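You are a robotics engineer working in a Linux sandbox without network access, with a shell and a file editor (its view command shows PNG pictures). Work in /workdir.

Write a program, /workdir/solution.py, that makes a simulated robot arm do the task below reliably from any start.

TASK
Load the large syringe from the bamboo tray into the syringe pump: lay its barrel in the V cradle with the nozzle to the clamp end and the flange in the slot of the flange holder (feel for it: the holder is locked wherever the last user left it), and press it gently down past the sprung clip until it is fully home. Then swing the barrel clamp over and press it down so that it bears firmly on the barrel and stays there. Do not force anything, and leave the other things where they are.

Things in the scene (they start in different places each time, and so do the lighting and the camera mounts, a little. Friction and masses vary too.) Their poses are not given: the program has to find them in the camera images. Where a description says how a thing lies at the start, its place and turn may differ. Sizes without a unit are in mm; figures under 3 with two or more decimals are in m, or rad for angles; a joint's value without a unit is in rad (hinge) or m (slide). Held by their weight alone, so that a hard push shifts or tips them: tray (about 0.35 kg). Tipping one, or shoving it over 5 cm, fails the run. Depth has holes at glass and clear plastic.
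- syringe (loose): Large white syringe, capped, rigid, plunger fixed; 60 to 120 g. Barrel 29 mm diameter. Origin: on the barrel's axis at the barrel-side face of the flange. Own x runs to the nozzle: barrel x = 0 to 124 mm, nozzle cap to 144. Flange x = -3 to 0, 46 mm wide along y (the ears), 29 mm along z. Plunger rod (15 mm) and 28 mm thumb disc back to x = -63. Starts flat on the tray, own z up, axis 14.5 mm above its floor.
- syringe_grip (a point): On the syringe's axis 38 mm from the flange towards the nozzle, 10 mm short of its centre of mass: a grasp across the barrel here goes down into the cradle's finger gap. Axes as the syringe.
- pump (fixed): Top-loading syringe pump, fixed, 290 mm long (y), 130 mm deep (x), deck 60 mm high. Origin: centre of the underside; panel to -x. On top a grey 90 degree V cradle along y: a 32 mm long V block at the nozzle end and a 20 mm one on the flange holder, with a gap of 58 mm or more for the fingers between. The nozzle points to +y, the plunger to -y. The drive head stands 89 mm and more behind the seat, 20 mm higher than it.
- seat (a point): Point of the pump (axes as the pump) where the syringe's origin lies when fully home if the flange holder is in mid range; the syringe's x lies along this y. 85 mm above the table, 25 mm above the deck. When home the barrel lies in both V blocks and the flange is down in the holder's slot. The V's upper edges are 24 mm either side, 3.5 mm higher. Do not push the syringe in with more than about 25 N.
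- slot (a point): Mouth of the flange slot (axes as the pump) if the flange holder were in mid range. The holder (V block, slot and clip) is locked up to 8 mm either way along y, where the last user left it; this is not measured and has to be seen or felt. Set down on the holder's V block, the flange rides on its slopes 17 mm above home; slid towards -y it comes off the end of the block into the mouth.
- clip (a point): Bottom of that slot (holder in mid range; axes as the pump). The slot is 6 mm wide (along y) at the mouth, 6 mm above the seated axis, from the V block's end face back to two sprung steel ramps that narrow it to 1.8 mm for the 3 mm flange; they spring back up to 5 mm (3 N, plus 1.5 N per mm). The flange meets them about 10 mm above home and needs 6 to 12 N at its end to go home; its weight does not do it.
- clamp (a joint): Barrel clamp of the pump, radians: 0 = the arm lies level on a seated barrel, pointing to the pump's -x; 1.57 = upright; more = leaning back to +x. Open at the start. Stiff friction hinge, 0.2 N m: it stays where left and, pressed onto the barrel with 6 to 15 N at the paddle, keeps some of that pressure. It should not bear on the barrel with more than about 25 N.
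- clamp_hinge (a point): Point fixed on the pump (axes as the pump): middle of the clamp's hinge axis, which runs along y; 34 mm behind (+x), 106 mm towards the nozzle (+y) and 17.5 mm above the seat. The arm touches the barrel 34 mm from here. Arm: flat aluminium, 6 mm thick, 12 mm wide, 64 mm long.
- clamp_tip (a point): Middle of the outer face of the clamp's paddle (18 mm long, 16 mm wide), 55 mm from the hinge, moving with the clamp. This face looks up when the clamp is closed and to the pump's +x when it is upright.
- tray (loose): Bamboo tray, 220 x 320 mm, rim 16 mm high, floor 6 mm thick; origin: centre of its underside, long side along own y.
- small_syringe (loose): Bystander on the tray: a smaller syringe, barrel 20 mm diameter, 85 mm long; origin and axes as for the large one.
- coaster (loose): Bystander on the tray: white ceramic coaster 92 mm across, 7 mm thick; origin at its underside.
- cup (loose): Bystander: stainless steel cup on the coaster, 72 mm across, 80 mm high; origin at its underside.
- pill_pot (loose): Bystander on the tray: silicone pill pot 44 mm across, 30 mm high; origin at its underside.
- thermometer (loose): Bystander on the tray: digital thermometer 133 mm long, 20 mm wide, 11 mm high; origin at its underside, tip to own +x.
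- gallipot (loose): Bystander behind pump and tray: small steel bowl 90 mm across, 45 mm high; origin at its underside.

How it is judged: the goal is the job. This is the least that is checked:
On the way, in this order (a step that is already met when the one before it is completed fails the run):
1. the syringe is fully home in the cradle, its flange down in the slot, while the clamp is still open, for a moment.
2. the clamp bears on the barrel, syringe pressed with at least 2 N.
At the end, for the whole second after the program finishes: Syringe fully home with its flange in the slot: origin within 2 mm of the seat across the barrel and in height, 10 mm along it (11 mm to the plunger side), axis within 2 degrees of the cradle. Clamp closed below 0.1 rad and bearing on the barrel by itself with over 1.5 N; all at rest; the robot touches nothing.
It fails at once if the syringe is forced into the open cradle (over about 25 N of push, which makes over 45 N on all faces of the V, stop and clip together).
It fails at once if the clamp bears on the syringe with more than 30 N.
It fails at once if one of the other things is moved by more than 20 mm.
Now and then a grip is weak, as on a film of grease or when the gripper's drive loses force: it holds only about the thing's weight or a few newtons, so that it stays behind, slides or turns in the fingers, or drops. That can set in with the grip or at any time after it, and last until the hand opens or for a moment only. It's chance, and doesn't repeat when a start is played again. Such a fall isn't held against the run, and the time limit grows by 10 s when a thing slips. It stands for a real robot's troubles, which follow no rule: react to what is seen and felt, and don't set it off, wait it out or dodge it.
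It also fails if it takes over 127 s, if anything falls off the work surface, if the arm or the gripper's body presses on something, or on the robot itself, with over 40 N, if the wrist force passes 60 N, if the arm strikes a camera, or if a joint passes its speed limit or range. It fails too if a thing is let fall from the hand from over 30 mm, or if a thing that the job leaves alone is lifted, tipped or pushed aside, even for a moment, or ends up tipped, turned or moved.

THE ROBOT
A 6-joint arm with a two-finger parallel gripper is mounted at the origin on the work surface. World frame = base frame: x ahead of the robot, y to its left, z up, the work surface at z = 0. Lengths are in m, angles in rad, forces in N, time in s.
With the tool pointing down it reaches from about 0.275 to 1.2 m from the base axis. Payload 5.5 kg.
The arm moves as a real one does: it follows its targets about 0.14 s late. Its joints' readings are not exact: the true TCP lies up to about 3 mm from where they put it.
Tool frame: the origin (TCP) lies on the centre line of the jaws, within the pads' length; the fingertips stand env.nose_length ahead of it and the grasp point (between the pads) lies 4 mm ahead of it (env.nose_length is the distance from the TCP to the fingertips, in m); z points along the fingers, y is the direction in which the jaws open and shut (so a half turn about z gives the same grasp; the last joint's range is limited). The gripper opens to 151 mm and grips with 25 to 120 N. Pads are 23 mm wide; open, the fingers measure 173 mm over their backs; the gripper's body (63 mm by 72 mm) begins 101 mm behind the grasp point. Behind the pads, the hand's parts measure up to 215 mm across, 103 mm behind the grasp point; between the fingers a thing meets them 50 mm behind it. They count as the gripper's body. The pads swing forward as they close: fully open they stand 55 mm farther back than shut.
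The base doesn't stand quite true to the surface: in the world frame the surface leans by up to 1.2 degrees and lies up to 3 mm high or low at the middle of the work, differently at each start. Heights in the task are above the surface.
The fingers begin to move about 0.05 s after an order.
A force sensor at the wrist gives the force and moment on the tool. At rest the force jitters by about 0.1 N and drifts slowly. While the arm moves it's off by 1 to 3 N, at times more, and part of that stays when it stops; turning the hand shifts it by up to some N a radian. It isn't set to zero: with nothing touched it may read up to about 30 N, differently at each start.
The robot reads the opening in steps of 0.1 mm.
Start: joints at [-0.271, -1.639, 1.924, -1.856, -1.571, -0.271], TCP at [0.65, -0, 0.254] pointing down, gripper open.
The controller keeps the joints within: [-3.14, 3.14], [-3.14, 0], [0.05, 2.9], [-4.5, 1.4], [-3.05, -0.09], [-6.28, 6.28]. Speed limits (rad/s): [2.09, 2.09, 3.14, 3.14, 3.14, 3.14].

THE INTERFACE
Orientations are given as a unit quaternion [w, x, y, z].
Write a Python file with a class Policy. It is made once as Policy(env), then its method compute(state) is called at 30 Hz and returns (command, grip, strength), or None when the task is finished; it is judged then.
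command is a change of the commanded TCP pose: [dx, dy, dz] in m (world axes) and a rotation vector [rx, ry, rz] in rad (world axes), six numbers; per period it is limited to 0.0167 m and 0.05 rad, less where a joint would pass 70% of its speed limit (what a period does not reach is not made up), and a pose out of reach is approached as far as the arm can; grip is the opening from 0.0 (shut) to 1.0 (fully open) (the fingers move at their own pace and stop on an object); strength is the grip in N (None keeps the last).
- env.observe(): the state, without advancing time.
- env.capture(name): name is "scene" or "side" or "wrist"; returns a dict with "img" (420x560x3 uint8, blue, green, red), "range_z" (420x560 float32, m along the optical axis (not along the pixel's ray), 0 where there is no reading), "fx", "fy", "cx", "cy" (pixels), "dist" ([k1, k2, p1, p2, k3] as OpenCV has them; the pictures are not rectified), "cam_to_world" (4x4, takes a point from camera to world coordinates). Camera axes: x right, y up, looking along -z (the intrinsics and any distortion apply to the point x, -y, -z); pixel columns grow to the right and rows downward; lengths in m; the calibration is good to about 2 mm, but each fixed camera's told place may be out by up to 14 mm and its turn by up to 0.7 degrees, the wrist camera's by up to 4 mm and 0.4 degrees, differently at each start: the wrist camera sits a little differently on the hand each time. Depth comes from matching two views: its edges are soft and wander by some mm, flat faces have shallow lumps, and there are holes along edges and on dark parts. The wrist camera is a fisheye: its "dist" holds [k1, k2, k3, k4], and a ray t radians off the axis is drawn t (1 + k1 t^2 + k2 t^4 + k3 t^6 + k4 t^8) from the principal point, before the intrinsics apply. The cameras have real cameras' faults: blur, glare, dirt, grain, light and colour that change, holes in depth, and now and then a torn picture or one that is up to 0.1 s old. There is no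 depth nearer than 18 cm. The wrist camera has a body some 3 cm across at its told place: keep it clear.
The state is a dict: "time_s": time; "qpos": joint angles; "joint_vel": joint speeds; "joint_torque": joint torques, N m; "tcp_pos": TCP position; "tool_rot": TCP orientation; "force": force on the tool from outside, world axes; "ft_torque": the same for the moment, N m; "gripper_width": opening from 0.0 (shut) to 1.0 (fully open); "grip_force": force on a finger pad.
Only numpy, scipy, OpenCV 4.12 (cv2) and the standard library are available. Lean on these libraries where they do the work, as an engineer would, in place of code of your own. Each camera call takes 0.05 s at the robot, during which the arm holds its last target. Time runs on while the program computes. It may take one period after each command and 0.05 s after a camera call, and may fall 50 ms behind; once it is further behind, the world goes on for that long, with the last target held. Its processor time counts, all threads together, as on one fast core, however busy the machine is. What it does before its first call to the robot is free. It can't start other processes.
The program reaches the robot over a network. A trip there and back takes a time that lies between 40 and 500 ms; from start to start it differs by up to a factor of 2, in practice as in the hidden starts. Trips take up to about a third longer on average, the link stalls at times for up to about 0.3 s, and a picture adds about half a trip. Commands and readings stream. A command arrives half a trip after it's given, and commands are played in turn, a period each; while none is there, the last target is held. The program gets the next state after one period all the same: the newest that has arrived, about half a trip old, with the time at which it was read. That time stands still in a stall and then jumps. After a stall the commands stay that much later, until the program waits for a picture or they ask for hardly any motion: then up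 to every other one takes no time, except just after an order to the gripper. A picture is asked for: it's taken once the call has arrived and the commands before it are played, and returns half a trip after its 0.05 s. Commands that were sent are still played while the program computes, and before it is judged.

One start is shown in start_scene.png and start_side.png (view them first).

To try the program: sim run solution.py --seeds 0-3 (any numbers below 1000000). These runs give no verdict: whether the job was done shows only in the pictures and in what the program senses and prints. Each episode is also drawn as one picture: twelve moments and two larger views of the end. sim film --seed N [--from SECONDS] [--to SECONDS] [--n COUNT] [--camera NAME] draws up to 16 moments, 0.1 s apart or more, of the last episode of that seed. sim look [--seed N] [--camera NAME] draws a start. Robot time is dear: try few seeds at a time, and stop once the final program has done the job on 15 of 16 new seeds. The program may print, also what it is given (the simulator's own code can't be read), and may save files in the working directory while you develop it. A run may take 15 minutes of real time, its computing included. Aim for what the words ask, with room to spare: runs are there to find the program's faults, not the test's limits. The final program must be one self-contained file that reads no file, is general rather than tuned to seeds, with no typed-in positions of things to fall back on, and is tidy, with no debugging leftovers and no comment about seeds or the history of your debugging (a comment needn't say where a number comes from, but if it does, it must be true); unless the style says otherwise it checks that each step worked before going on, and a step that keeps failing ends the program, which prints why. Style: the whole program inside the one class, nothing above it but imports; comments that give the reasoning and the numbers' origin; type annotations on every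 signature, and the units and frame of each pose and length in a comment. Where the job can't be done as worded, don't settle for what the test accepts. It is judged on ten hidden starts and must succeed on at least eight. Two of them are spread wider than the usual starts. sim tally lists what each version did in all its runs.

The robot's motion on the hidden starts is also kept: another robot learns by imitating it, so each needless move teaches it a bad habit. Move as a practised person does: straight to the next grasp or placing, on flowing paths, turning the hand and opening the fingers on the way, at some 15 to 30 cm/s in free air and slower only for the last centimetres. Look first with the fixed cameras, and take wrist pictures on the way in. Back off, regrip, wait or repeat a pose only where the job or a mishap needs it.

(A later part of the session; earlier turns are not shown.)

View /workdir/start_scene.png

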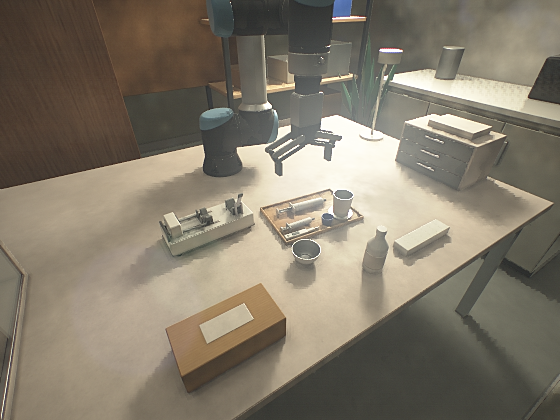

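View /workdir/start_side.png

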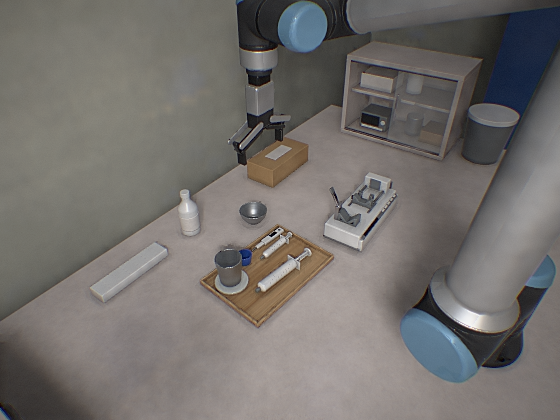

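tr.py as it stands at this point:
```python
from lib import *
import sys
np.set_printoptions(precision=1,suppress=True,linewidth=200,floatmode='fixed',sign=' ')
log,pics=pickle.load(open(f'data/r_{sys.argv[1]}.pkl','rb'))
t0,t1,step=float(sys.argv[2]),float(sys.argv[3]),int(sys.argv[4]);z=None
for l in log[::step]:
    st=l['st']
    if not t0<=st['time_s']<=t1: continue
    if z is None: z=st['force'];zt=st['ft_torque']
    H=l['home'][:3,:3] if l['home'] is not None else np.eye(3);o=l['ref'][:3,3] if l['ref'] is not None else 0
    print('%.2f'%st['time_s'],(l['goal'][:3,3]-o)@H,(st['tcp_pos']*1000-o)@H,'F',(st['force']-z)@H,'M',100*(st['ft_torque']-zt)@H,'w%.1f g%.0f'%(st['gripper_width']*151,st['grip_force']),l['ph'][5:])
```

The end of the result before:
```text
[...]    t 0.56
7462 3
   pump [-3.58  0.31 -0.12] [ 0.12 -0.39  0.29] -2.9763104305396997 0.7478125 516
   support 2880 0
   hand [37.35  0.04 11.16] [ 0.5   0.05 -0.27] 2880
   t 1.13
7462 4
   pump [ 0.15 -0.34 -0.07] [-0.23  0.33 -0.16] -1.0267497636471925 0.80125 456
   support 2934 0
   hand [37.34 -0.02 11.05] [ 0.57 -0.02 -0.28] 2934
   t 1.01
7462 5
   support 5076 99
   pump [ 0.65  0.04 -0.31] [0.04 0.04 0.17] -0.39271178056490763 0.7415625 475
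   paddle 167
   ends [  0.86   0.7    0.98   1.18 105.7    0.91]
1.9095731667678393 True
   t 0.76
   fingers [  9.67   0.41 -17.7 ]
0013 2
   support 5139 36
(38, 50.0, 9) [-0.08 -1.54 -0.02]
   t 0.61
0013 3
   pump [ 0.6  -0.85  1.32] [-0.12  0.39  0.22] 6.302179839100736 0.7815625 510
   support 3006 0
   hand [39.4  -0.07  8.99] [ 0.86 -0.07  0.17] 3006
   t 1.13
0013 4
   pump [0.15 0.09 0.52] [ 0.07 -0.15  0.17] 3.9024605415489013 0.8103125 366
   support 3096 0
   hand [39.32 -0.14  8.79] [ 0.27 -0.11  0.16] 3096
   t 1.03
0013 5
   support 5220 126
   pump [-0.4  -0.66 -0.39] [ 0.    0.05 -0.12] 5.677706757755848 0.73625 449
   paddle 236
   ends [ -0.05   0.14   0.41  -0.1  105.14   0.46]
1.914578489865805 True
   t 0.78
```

```bash
cd /workdir; cat solution.py hook.py > dev.py; time sim run dev.py --seeds 0-2
```

```text
seed 0: ran (43.54 s, 1.17 s of it while the program computed)
  peaks (forces smoothed over 0.04 s; joint_speed as a share of its limit): {'wrist_N': 15.96, 'joint_speed': 0.32}
  printed:
    TAG 3680
       locate [408. 261.  85.] 6.045907912056787 3.3704333
       locate [ 495.  -257.5   20.5] 1.7409250452619789 3.5952878
       fingers [ 10.6    0.49 -19.93]
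       support 4797 9
       ends [ 209.63 -477.85  -62.2   170.93 -380.25  -61.09]
       pump [1.32 6.5  7.93] [ 0.61 -0.74  0.14] 4.811908059989489 0.761875 484
       support 3087 0
       hand [38.62  0.12 13.2 ] [ 0.52 -0.22  0.08] 3087
       support 5175 153
       pump [ 0.51 -1.04 -0.77] [ 0.02  0.02 -0.06] 6.567073554433528 0.7525 449
       ends [  0.68  -0.3    0.67   0.5  104.7    0.56]
       paddle 263
       clamp 2.041397891212347
       support 4266 711
       pump [0.3  1.19 0.51] [-0.16  0.04  0.17] 7.120740567292114 0.6896875 607
       ends [  0.15   1.76   0.72   0.03 106.76   0.91]
       paddle 347
       clamp 0.014448683377744263
       support 3843 594
       pump [-0.24  0.29 -0.04] [ 0.09  0.07 -0.37] 7.210785270174511 0.685625 599
       ends [  0.39  -0.7    0.8   -0.71 104.29   0.44]
       paddle 336
    Done: the syringe is home and the clamp is pressed on it.
seed 1: ran (31.83 s, 1.08 s of it while the program computed)
  peaks (forces smoothed over 0.04 s; joint_speed as a share of its limit): {'wrist_N': 15.54, 'joint_speed': 0.53}
  printed:
    TAG 7462
       locate [ 492. -207.   85.] 0.1672546529862158 3.592142
       locate [465.  112.5  20.5] 1.590232987943527 3.4695296
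       fingers [ 10.9   -2.83 -19.25]
       support 4428 0
       ends [ 34.3  329.17 -60.84  47.17 433.38 -61.09]
       pump [-0.38  0.87  3.77] [0.18 0.23 3.8 ] -2.8124677703491523 0.7371875 491
       support 2835 0
       hand [37.85  0.37 12.99] [ 0.67 -0.04  0.11] 2835
       support 5058 126
       pump [ 0.73 -0.03 -0.46] [-0.2   0.35 -0.34] 0.16149919143246616 0.7740625 486
       ends [ -0.08  -0.11   0.36   0.22 104.89   0.5 ]
       paddle 204
       clamp 1.8879592808657768
       support 4050 783
       pump [0.42 0.2  0.14] [-0.08  0.12 -0.08] -0.39266839285520017 0.6759375 603
       ends [ -0.36  -0.     0.3   -0.5  105.     0.45]
       paddle 267
    Done: the syringe is home and the clamp is pressed on it.
seed 2: ran (39.83 s, 1.26 s of it while the program computed)
  peaks (forces smoothed over 0.04 s; joint_speed as a share of its limit): {'wrist_N': 15.96, 'joint_speed': 0.32}
  printed:
    TAG 0013
       locate [450. 198.  85.] 6.0609985532573285 3.507299
       locate [ 537.5 -227.5   20.5] 1.5310938237406009 3.3815222
       fingers [  9.6    0.39 -17.44]
       support 5004 0
       ends [ 177.97 -399.74  -66.31  160.34 -296.24  -65.1 ]
       pump [-4.75 -6.43  3.41] [ 0.84 -0.55  1.  ] 6.15182012742383 0.7671875 513
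       support 3015 0
       hand [38.32 -0.08 12.68] [ 0.84 -0.04  0.19] 3015
       support 5328 117
       pump [-0.18 -0.53  0.07] [-0.07  0.09  0.19] 5.983080769432046 0.738125 443
       ends [  0.18   0.38   0.43   0.16 105.38   0.34]
       paddle 208
       clamp 1.9402379392575906
       support 4293 819
       pump [ 0.75  0.58 -0.25] [-0.08  0.35 -0.02] 5.635998196702859 0.6815625 614
       ends [ -0.48   0.07   0.36  -0.42 105.07   0.61]
       paddle 327
       clamp 0.009579070635312333
       support 4338 765
       pump [-0.13  0.24  0.06] [-0.05 -0.11 -0.07] 6.165330522630859 0.6709375 575
       ends [ -0.35   1.8    0.28  -0.41 106.8    0.54]
       paddle 335
    Done: the syringe is home and the clamp is pressed on it.
seed 0 drawn, picture: /workdir/pics/film_13_0.png
seed 1 drawn, picture: /workdir/pics/film_13_1.png
seed 2 drawn, picture: /workdir/pics/film_13_2.png
3 run

real	1m34.860s
user	0m0.042s
sys	0m0.026s
```

```bash
cd /workdir; sed -i "s/,'M',100\*(st\['ft_torque'\]-zt)@H//" tr.py; python3 tr.py 0013 3 40 7
```

View /workdir/pics/film_13_2.png

```text
3.51 [565.0 -52.9 139.7] [564.8 -51.3 145.5] F [ 0.0  0.0  0.0] w50.0 g0 _load/_pick/_travel
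3.74 [565.8 -60.5 109.1] [564.8 -51.4 145.4] F [ 0.0  0.0  0.2] w50.0 g0 _load/_pick/_travel
3.98 [566.6 -67.7  68.5] [565.4 -54.4 134.4] F [-0.2  0.6  0.7] w50.0 g0 _load/_pick/_travel
4.22 [566.9 -70.1  37.2] [566.3 -62.3 100.3] F [-0.1  0.4  0.1] w50.0 g0 _load/_pick/_travel
4.45 [566.9 -70.1  31.1] [566.8 -68.4  61.0] F [-0.3  0.5 -0.6] w50.0 g0 _load/_pick/_hold
4.68 [566.9 -70.1  31.7] [566.7 -70.0  35.3] F [-0.3 -0.3 -0.8] w50.0 g0 _load/_pick
4.91 [566.9 -70.1  31.9] [566.8 -70.1  31.4] F [-0.0  0.2 -0.4] w31.6 g0 _load/_pick
5.14 [566.9 -70.1  37.8] [567.2 -70.3  32.0] F [ 0.5 -0.0  1.3] w25.6 g50 _load/_fly/_travel
5.38 [566.9 -70.1  64.0] [566.9 -70.2  32.1] F [-0.3  0.5 -1.5] w25.5 g51 _load/_fly/_travel
5.61 [566.9 -70.1 107.6] [566.6 -70.0  42.0] F [-0.4  0.3 -1.7] w25.5 g51 _load/_fly/_travel
5.84 [566.9 -70.1 164.7] [566.8 -70.1  71.3] F [-0.4  0.1 -1.2] w25.5 g51 _load/_fly/_travel
6.08 [550.6 -30.7 207.2] [567.0 -70.2 117.2] F [-1.0 -0.0 -0.8] w25.5 g51 _load/_fly/_travel
6.31 [ 523.1   35.9  209.5] [565.6 -66.0 174.9] F [ 0.6 -1.9 -0.3] w25.5 g51 _load/_fly/_travel
6.54 [ 494.9  104.1  209.2] [546.3 -18.2 206.8] F [ 1.1 -0.5  0.1] w25.5 g51 _load/_fly/_travel
6.78 [ 467.6  170.3  208.9] [ 517.7   50.6  209.4] F [ 0.3  0.3 -1.5] w25.5 g51 _load/_fly/_travel
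7.01 [ 442.6  230.8  208.6] [ 490.7  116.1  209.1] F [ 0.2  0.2 -0.9] w25.5 g51 _load/_fly/_travel
7.23 [ 421.5  281.9  208.3] [ 464.6  179.0  208.8] F [-0.5  0.1 -0.6] w25.5 g51 _load/_fly/_travel
7.48 [ 405.7  320.1  208.1] [ 438.5  241.9  208.4] F [-0.2  0.3 -1.2] w25.5 g51 _load/_fly/_travel
7.72 [ 396.8  341.8  208.0] [ 418.3  290.4  208.2] F [-0.5  0.4 -1.7] w25.5 g51 _load/_fly/_travel
7.94 [ 395.3  345.3  208.0] [ 404.1  324.1  208.0] F [-0.9  0.5 -1.0] w25.5 g51 _load/_look/_hold
8.80 [   6.2   22.2  104.6] [   6.4   22.9  105.8] F [-0.3  0.1 -1.2] w25.5 g51 _load/_insert/_travel
9.03 [  3.4  11.4  83.5] [   6.4   22.9  105.8] F [-0.4  0.0 -1.1] w25.5 g51 _load/_insert/_travel
9.26 [  0.6   0.9  50.2] [   5.9   20.3  101.2] F [-0.0  0.8 -0.6] w25.5 g51 _load/_insert/_travel
9.50 [ 0.0 -1.5 26.6] [  2.9   8.8  76.2] F [-0.2 -0.4 -1.1] w25.5 g51 _load/_insert/_travel
9.72 [ 0.0 -1.5 25.0] [  0.5   0.5  45.1] F [ 0.1 -0.6 -1.6] w25.5 g51 _load/_insert/_free_force
9.96 [ 0.0 -1.5 25.0] [-0.3 -1.5 26.7] F [-0.3 -0.2 -1.8] w25.5 g51 _load/_insert/_free_force
10.19 [ 0.0 -1.5 22.2] [-0.1 -1.5 25.0] F [-0.3  0.0 -1.1] w25.5 g51 _load/_insert/_push
10.43 [ 0.0 -1.5 20.3] [-0.0 -1.5 24.2] F [-0.2  0.1 -0.8] w25.5 g51 _load/_insert/_push
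10.67 [-0.0 -1.5 19.9] [-0.1 -1.5 21.5] F [-0.1  0.3 -1.3] w25.5 g51 _load/_insert/_push
10.89 [ 0.0 -1.5 18.6] [-0.1 -1.5 20.3] F [-0.1  0.0 -0.9] w25.5 g51 _load/_insert/_push
11.13 [ 0.0 -1.5 17.6] [-0.1 -1.5 19.3] F [-0.1  0.1 -1.1] w25.5 g51 _load/_insert/_push
11.37 [-0.0 -1.5 16.8] [-0.1 -1.5 18.5] F [-0.1  0.0 -0.8] w25.5 g51 _load/_insert/_push
11.60 [ 0.0 -1.5 15.6] [-0.1 -1.5 17.3] F [-0.5  0.1 -1.0] w25.5 g51 _load/_insert/_push
11.82 [ 0.0 -1.5 14.9] [-0.1 -1.5 16.6] F [-0.2 -0.1 -0.7] w25.5 g51 _load/_insert/_push
12.06 [ 0.0 -1.5 13.9] [-0.0 -1.4 15.6] F [-0.3  1.2 -0.2] w25.5 g51 _load/_insert/_push
12.30 [ 0.0 -1.5 13.3] [ 0.1 -1.3 14.8] F [-0.3  2.8  1.0] w25.5 g51 _load/_insert/_push
12.53 [-0.0 -1.2 11.1] [ 0.1 -1.2 14.0] F [-0.3  3.2  1.1] w25.5 g51 _load/_insert/_push
12.77 [ 0.0 -0.7  8.3] [ 0.2 -1.2 13.2] F [-0.2  3.6  1.6] w25.5 g51 _load/_insert/_push
12.99 [-0.0 -0.5  5.5] [ 0.2 -0.7 10.9] F [-0.2  4.0  1.9] w25.5 g51 _load/_insert/_push
13.22 [-0.0 -0.5  2.7] [ 0.2 -0.3  8.1] F [-0.1  2.6 -0.5] w25.5 g51 _load/_insert/_push
13.46 [-0.0 -0.5  1.3] [ 0.1 -0.3  5.2] F [-0.4  2.4  0.8] w25.5 g51 _load/_insert/_push
13.69 [ 0.1 -0.2  1.3] [ 0.1 -0.3  2.4] F [-0.1  2.8  0.5] w25.5 g51 _load/_insert/_push
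13.93 [ 0.1 -0.2  0.7] [ 0.1 -0.2  1.4] F [-0.4  2.0  0.9] w25.5 g51 _load/_insert/_push
14.16 [ 0.1 -0.2  0.5] [ 0.1 -0.2  1.2] F [-0.6  0.3  1.8] w25.5 g51 _load/_insert/_push
14.39 [ 0.2 -0.2  0.2] [ 0.2 -0.2  0.9] F [-0.5 -0.2  2.1] w25.5 g51 _load/_insert/_push
14.63 [ 0.1 -0.2 -0.0] [ 0.3 -0.2  0.6] F [-2.8 -1.5  6.6] w25.5 g51 _load/_insert/_push
14.86 [ 0.0 -0.3 -0.1] [ 0.3 -0.2  0.5] F [-6.0 -2.6 11.8] w25.5 g52 _load/_insert/_push
15.10 [-0.1 -0.3 -0.1] [ 0.3 -0.2  0.4] F [-6.5 -2.8 13.5] w25.5 g52 _load/_insert/_push
15.32 [ 0.0 -0.3 -0.1] [ 0.3 -0.2  0.4] F [-4.8 -2.1 11.9] w25.5 g52 _load/_insert/_push
15.56 [ 0.0 -0.3 -0.1] [ 0.3 -0.3  0.4] F [-4.9 -2.1 11.9] w25.5 g52 _load/_insert/_push
15.80 [-0.0 -0.3 -0.1] [ 0.3 -0.3  0.4] F [-5.6 -2.1 13.1] w25.5 g52 _load/_insert/_push
16.03 [-0.0 -0.3 -0.1] [ 0.3 -0.3  0.4] F [-5.7 -2.2 13.1] w25.5 g52 _load/_insert/_push
16.26 [-0.0 -0.3 -0.1] [ 0.3 -0.3  0.4] F [-5.3 -2.0 12.5] w25.5 g52 _load/_insert/_push
16.49 [-0.0 -0.3 -0.1] [ 0.3 -0.3  0.4] F [-5.3 -2.0 12.5] w25.5 g52 _load/_insert/_push
16.73 [-0.0 -0.3 -0.1] [ 0.3 -0.3  0.4] F [-5.5 -2.1 12.8] w25.5 g52 _load/_hold
16.97 [-0.0 -0.3 -0.1] [ 0.3 -0.3  0.4] F [-5.3 -2.2 12.8] w25.5 g52 _load/_hold
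17.19 [  0.6   0.1  17.7] [-0.0 -0.3 -0.1] F [-0.2  0.3  0.0] w48.8 g0 _load/_inspect
17.43 [  9.0   6.3  58.8] [-0.2 -0.4  2.2] F [-0.4  0.1 -1.5] w50.0 g0 _load/_inspect
17.66 [ 36.7  26.8  95.0] [  1.5   0.8  25.0] F [-1.1 -0.5 -0.8] w50.0 g0 _load/_inspect
17.90 [  69.6   50.9  106.5] [ 14.6  10.4  67.5] F [-1.4 -0.9  0.3] w19.6 g0 _load/_inspect
18.13 [  83.9   61.5  107.3] [ 44.7  32.4  98.0] F [-0.2  0.6  0.7] w0.0 g0 _load/_inspect
18.37 [  83.9   61.5  107.3] [  73.6   53.8  106.6] F [ 0.5  0.5  0.6] w-0.0 g0 _load/_inspect/_look/_hold
19.31 [102.5  -0.0  75.0] [105.3  -0.1  77.7] F [-0.4  0.3 -0.3] w0.0 g0 _close_clamp/_travel
19.53 [99.7 -0.0 62.1] [105.1  -0.1  77.6] F [-0.1  0.2 -0.2] w0.0 g0 _close_clamp/_travel
19.77 [ 90.5   0.0  46.3] [ 101.8    0.0   72.9] F [-0.1  0.3  0.4] w0.0 g0 _close_clamp/_travel
20.01 [66.6 -0.0 46.9] [ 99.3   0.0  58.1] F [ 0.1 -0.5 -0.1] w-0.0 g0 _close_clamp/_travel
20.24 [ 41.4   0.0  45.7] [ 86.2   0.2  47.7] F [ 6.8 -0.0  6.2] w-0.0 g3 _close_clamp/_travel
20.47 [20.3 -0.0 34.5] [ 62.9   0.2  47.9] F [ 4.3  1.5 -1.6] w-0.0 g2 _close_clamp/_travel
20.70 [ 7.5 -0.0 19.2] [ 38.1   0.1  44.1] F [ 5.2  0.9 -1.5] w-0.0 g2 _close_clamp/_travel
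20.93 [ 2.1 -0.0  7.0] [ 18.7   0.2  32.1] F [ 4.9  0.3  0.8] w-0.0 g2 _close_clamp/_travel
21.17 [ 0.8 -0.0  3.2] [  7.3   0.2  17.4] F [ 3.5  0.2  2.0] w-0.0 g2 _close_clamp/_push
21.40 [ 0.8 -0.0  2.2] [ 2.4  0.1  6.7] F [ 3.1  0.2  1.8] w-0.0 g1 _close_clamp/_push
21.63 [ 0.8  0.0  1.3] [ 1.4  0.1  3.9] F [ 2.9 -0.0  2.5] w-0.0 g1 _close_clamp/_push
21.87 [ 0.8  0.0  1.3] [ 1.3  0.1  2.3] F [ 2.4 -0.2  2.6] w-0.0 g1 _close_clamp/_push
22.09 [ 0.8 -0.0  1.1] [ 1.3  0.1  1.8] F [ 2.3 -0.3  2.6] w-0.0 g1 _close_clamp/_push
22.34 [ 0.8 -0.0  1.1] [ 1.3  0.1  1.7] F [ 2.2 -0.2  2.7] w-0.0 g1 _close_clamp/_push
22.57 [ 0.8 -0.0  0.9] [ 1.3  0.2  1.6] F [ 2.0 -0.1  2.6] w-0.0 g1 _close_clamp/_push
22.80 [ 0.8 -0.0  0.8] [ 1.2  0.2  1.4] F [ 1.8 -0.3  2.7] w-0.0 g1 _close_clamp/_push
23.04 [ 0.8  0.0  0.7] [ 1.2  0.2  1.3] F [ 1.8  0.1  2.7] w-0.0 g1 _close_clamp/_push
23.27 [ 0.8  0.0  0.5] [ 1.2  0.2  1.2] F [ 1.8  0.1  2.8] w-0.0 g1 _close_clamp/_push
23.50 [ 0.8 -0.0  0.4] [ 1.2  0.2  1.1] F [ 1.4 -0.0  3.1] w-0.0 g1 _close_clamp/_push
23.74 [ 0.8 -0.0  0.3] [ 1.2  0.2  0.9] F [ 1.5  0.2  3.0] w-0.0 g1 _close_clamp/_push
23.98 [ 0.8 -0.0  0.1] [ 1.2  0.2  0.8] F [ 1.4 -0.0  2.9] w-0.0 g1 _close_clamp/_push
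24.20 [ 0.8  0.0 -0.0] [ 1.2  0.2  0.6] F [ 1.4  0.0  3.2] w-0.0 g1 _close_clamp/_push
24.43 [ 0.8 -0.0 -0.1] [ 1.2  0.2  0.5] F [ 1.4  0.1  3.0] w-0.0 g1 _close_clamp/_push
24.67 [ 0.8  0.0 -0.3] [ 1.2  0.2  0.4] F [ 1.4 -0.1  3.1] w-0.0 g1 _close_clamp/_push
24.91 [ 0.8  0.0 -0.4] [ 1.2  0.2  0.2] F [ 1.3  0.2  3.1] w-0.0 g1 _close_clamp/_push
25.13 [ 0.8 -0.0 -0.5] [ 1.2  0.2  0.1] F [ 1.5  0.0  3.2] w-0.0 g1 _close_clamp/_push
25.37 [ 0.8 -0.0 -0.7] [ 1.2  0.2 -0.1] F [ 1.2  0.1  3.0] w-0.0 g1 _close_clamp/_push
25.61 [ 0.8 -0.0 -0.9] [ 1.2  0.2 -0.2] F [ 1.1  0.1  3.0] w-0.0 g1 _close_clamp/_push
25.83 [ 0.8 -0.0 -1.0] [ 1.2  0.2 -0.3] F [ 1.2  0.0  2.9] w-0.0 g1 _close_clamp/_push
26.07 [ 0.8 -0.0 -1.1] [ 1.2  0.2 -0.5] F [ 1.1  0.1  3.5] w-0.0 g2 _close_clamp/_push
26.30 [ 0.8  0.0 -1.2] [ 1.2  0.2 -0.6] F [ 0.5 -0.2  4.5] w-0.0 g2 _close_clamp/_push
26.53 [ 0.8 -0.0 -1.3] [ 1.2  0.2 -0.7] F [-0.0 -0.4  5.5] w-0.0 g3 _close_clamp/_push
26.77 [ 0.8 -0.0 -1.4] [ 1.2  0.2 -0.8] F [-0.2 -0.7  5.9] w-0.0 g3 _close_clamp/_push
26.99 [ 0.8 -0.0 -1.4] [ 1.2  0.2 -0.8] F [-0.5 -0.7  6.0] w-0.0 g3 _close_clamp/_push
27.24 [ 0.8 -0.0 -1.4] [ 1.2  0.2 -0.8] F [-0.7 -1.0  6.5] w-0.0 g3 _close_clamp/_push
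27.47 [ 0.8 -0.0 -1.5] [ 1.2  0.2 -0.9] F [-0.9 -1.2  7.2] w-0.0 g4 _close_clamp/_push
27.70 [ 0.8 -0.0 -1.5] [ 1.2  0.2 -0.9] F [-1.1 -1.3  7.5] w-0.0 g4 _close_clamp/_push
27.93 [ 0.8 -0.0 -1.5] [ 1.2  0.2 -0.9] F [-1.2 -1.1  7.5] w-0.0 g4 _close_clamp/_push
28.17 [ 0.8 -0.0 -1.5] [ 1.2  0.2 -0.9] F [-1.1 -1.1  7.6] w-0.0 g4 _close_clamp/_push
28.40 [ 0.8  0.0 -1.5] [ 1.2  0.2 -0.9] F [-1.3 -1.1  7.6] w-0.0 g4 _close_clamp/_push
28.64 [ 0.8  0.0 -1.5] [ 1.2  0.2 -0.9] F [-1.1 -1.3  7.9] w-0.0 g4 _close_clamp/_push
28.87 [ 0.8  0.0 -1.5] [ 1.2  0.2 -0.9] F [-1.0 -1.3  7.8] w-0.0 g4 _close_clamp/_push
29.10 [ 0.8  0.0 -1.5] [ 1.2  0.2 -0.9] F [-1.1 -1.2  8.0] w-0.0 g4 _close_clamp/_push
29.33 [ 0.8  0.0 -1.5] [ 1.2  0.2 -0.9] F [-1.3 -1.3  8.0] w-0.0 g4 _close_clamp/_push
29.57 [ 0.8  0.0 -1.5] [ 1.2  0.2 -0.9] F [-1.2 -1.4  7.9] w-0.0 g4 _close_clamp/_push
29.81 [ 0.8  0.0 -1.5] [ 1.2  0.2 -0.9] F [-1.2 -1.2  8.0] w-0.0 g4 _close_clamp/_push
30.03 [ 0.8  0.0 -1.5] [ 1.2  0.2 -0.9] F [-1.3 -1.2  7.9] w-0.0 g4 _close_clamp/_push
30.27 [ 0.8  0.0 -1.5] [ 1.2  0.2 -0.9] F [-1.4 -1.3  8.0] w-0.0 g4 _close_clamp/_push
30.51 [ 0.8  0.0 -1.5] [ 1.2  0.2 -0.9] F [-1.5 -1.3  8.0] w-0.0 g4 _close_clamp/_push
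30.73 [ 0.8  0.0 -1.5] [ 1.2  0.2 -0.9] F [-1.2 -1.2  8.0] w-0.0 g4 _close_clamp/_push
30.97 [ 0.8  0.0 -1.5] [ 1.2  0.2 -0.9] F [-1.4 -1.4  7.9] w-0.0 g4 _close_clamp/_push
31.21 [ 0.8  0.0  0.2] [ 1.2  0.2 -0.9] F [-1.4 -1.4  8.0] w-0.0 g4 _inspect
31.43 [  1.2   1.3  24.8] [ 1.2  0.2 -0.9] F [-1.4 -1.3  8.0] w-0.0 g4 _inspect
31.66 [  4.8  11.5  58.1] [ 0.6 -0.0  3.6] F [-0.2 -0.2 -0.4] w-0.0 g0 _inspect
31.90 [ 10.9  28.6  67.5] [  1.7   2.7  31.2] F [-0.7 -0.3 -0.4] w0.0 g0 _inspect
32.13 [ 11.0  29.0  67.5] [  6.6  15.8  60.3] F [-0.6  0.0  0.6] w-0.0 g0 _inspect/_look/_hold
33.05 [ 10.0  23.6  68.9] [  9.6  27.8  68.0] F [-0.8 -0.2  0.0] w-0.0 g0 _close_clamp/_travel
33.27 [ 11.7   7.2  65.4] [  9.6  27.6  68.1] F [-0.7  0.1 -0.4] w-0.0 g0 _close_clamp/_travel
33.51 [ 12.5   0.0  43.1] [ 10.4  20.6  69.0] F [-0.5  0.6  0.3] w0.0 g0 _close_clamp/_travel
33.74 [11.4 -0.0 18.9] [ 12.1   5.6  61.3] F [-0.7 -0.7  0.5] w0.0 g0 _close_clamp/_travel
33.98 [ 2.0 -0.0  7.4] [ 12.5   0.3  37.7] F [ 0.2 -0.3 -0.3] w0.0 g0 _close_clamp/_travel
34.21 [ 0.8  0.0  3.2] [10.0 -0.0 16.0] F [ 0.5  0.4 -1.0] w-0.0 g0 _close_clamp/_push
34.45 [ 0.8 -0.0  2.0] [ 1.9 -0.0  5.8] F [-0.4  0.1 -0.6] w0.0 g0 _close_clamp/_push
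34.67 [ 0.8 -0.0  1.3] [ 0.8 -0.0  3.4] F [-0.5  0.0 -0.2] w0.0 g0 _close_clamp/_push
34.91 [ 0.8 -0.0  1.3] [ 0.8  0.0  2.3] F [-0.4 -0.1 -0.4] w0.0 g0 _close_clamp/_push
35.14 [ 0.8  0.0  0.6] [ 0.7 -0.0  1.3] F [-0.5  0.1 -0.2] w0.0 g0 _close_clamp/_push
35.38 [ 0.8 -0.0  0.4] [ 0.8  0.0  1.1] F [-0.3 -0.2 -0.1] w0.0 g0 _close_clamp/_push
35.61 [ 0.8 -0.0 -0.0] [ 0.8 -0.0  0.7] F [-0.3 -0.2 -0.2] w0.0 g0 _close_clamp/_push
35.84 [ 0.8 -0.0 -0.4] [ 0.8  0.0  0.3] F [-0.3  0.1 -0.3] w-0.0 g0 _close_clamp/_push
36.07 [ 0.8  0.0 -0.7] [ 0.8 -0.0 -0.0] F [-0.6  0.0 -0.0] w0.0 g0 _close_clamp/_push
36.31 [ 0.8  0.0 -1.1] [ 0.8  0.0 -0.4] F [-1.0 -0.4  2.0] w-0.0 g1 _close_clamp/_push
36.54 [ 0.8  0.0 -1.1] [ 0.9  0.1 -0.5] F [-3.7 -2.0  7.7] w0.0 g4 _close_clamp/_push
36.77 [  0.9   0.3  11.9] [ 1.0  0.1 -0.6] F [-4.9 -2.7 10.3] w0.0 g5 _inspect
37.02 [  2.6   5.3  45.0] [ 0.7 -0.0 -0.0] F [-0.4  0.1 -0.9] w-0.0 g0 _inspect
37.24 [  9.0  23.3  66.8] [  0.9   0.7  16.9] F [-0.6  0.1 -1.1] w0.0 g0 _inspect
37.48 [ 11.0  29.0  67.5] [  3.9   8.5  50.1] F [-0.6 -0.3  0.6] w0.0 g0 _inspect/_look/_hold
```

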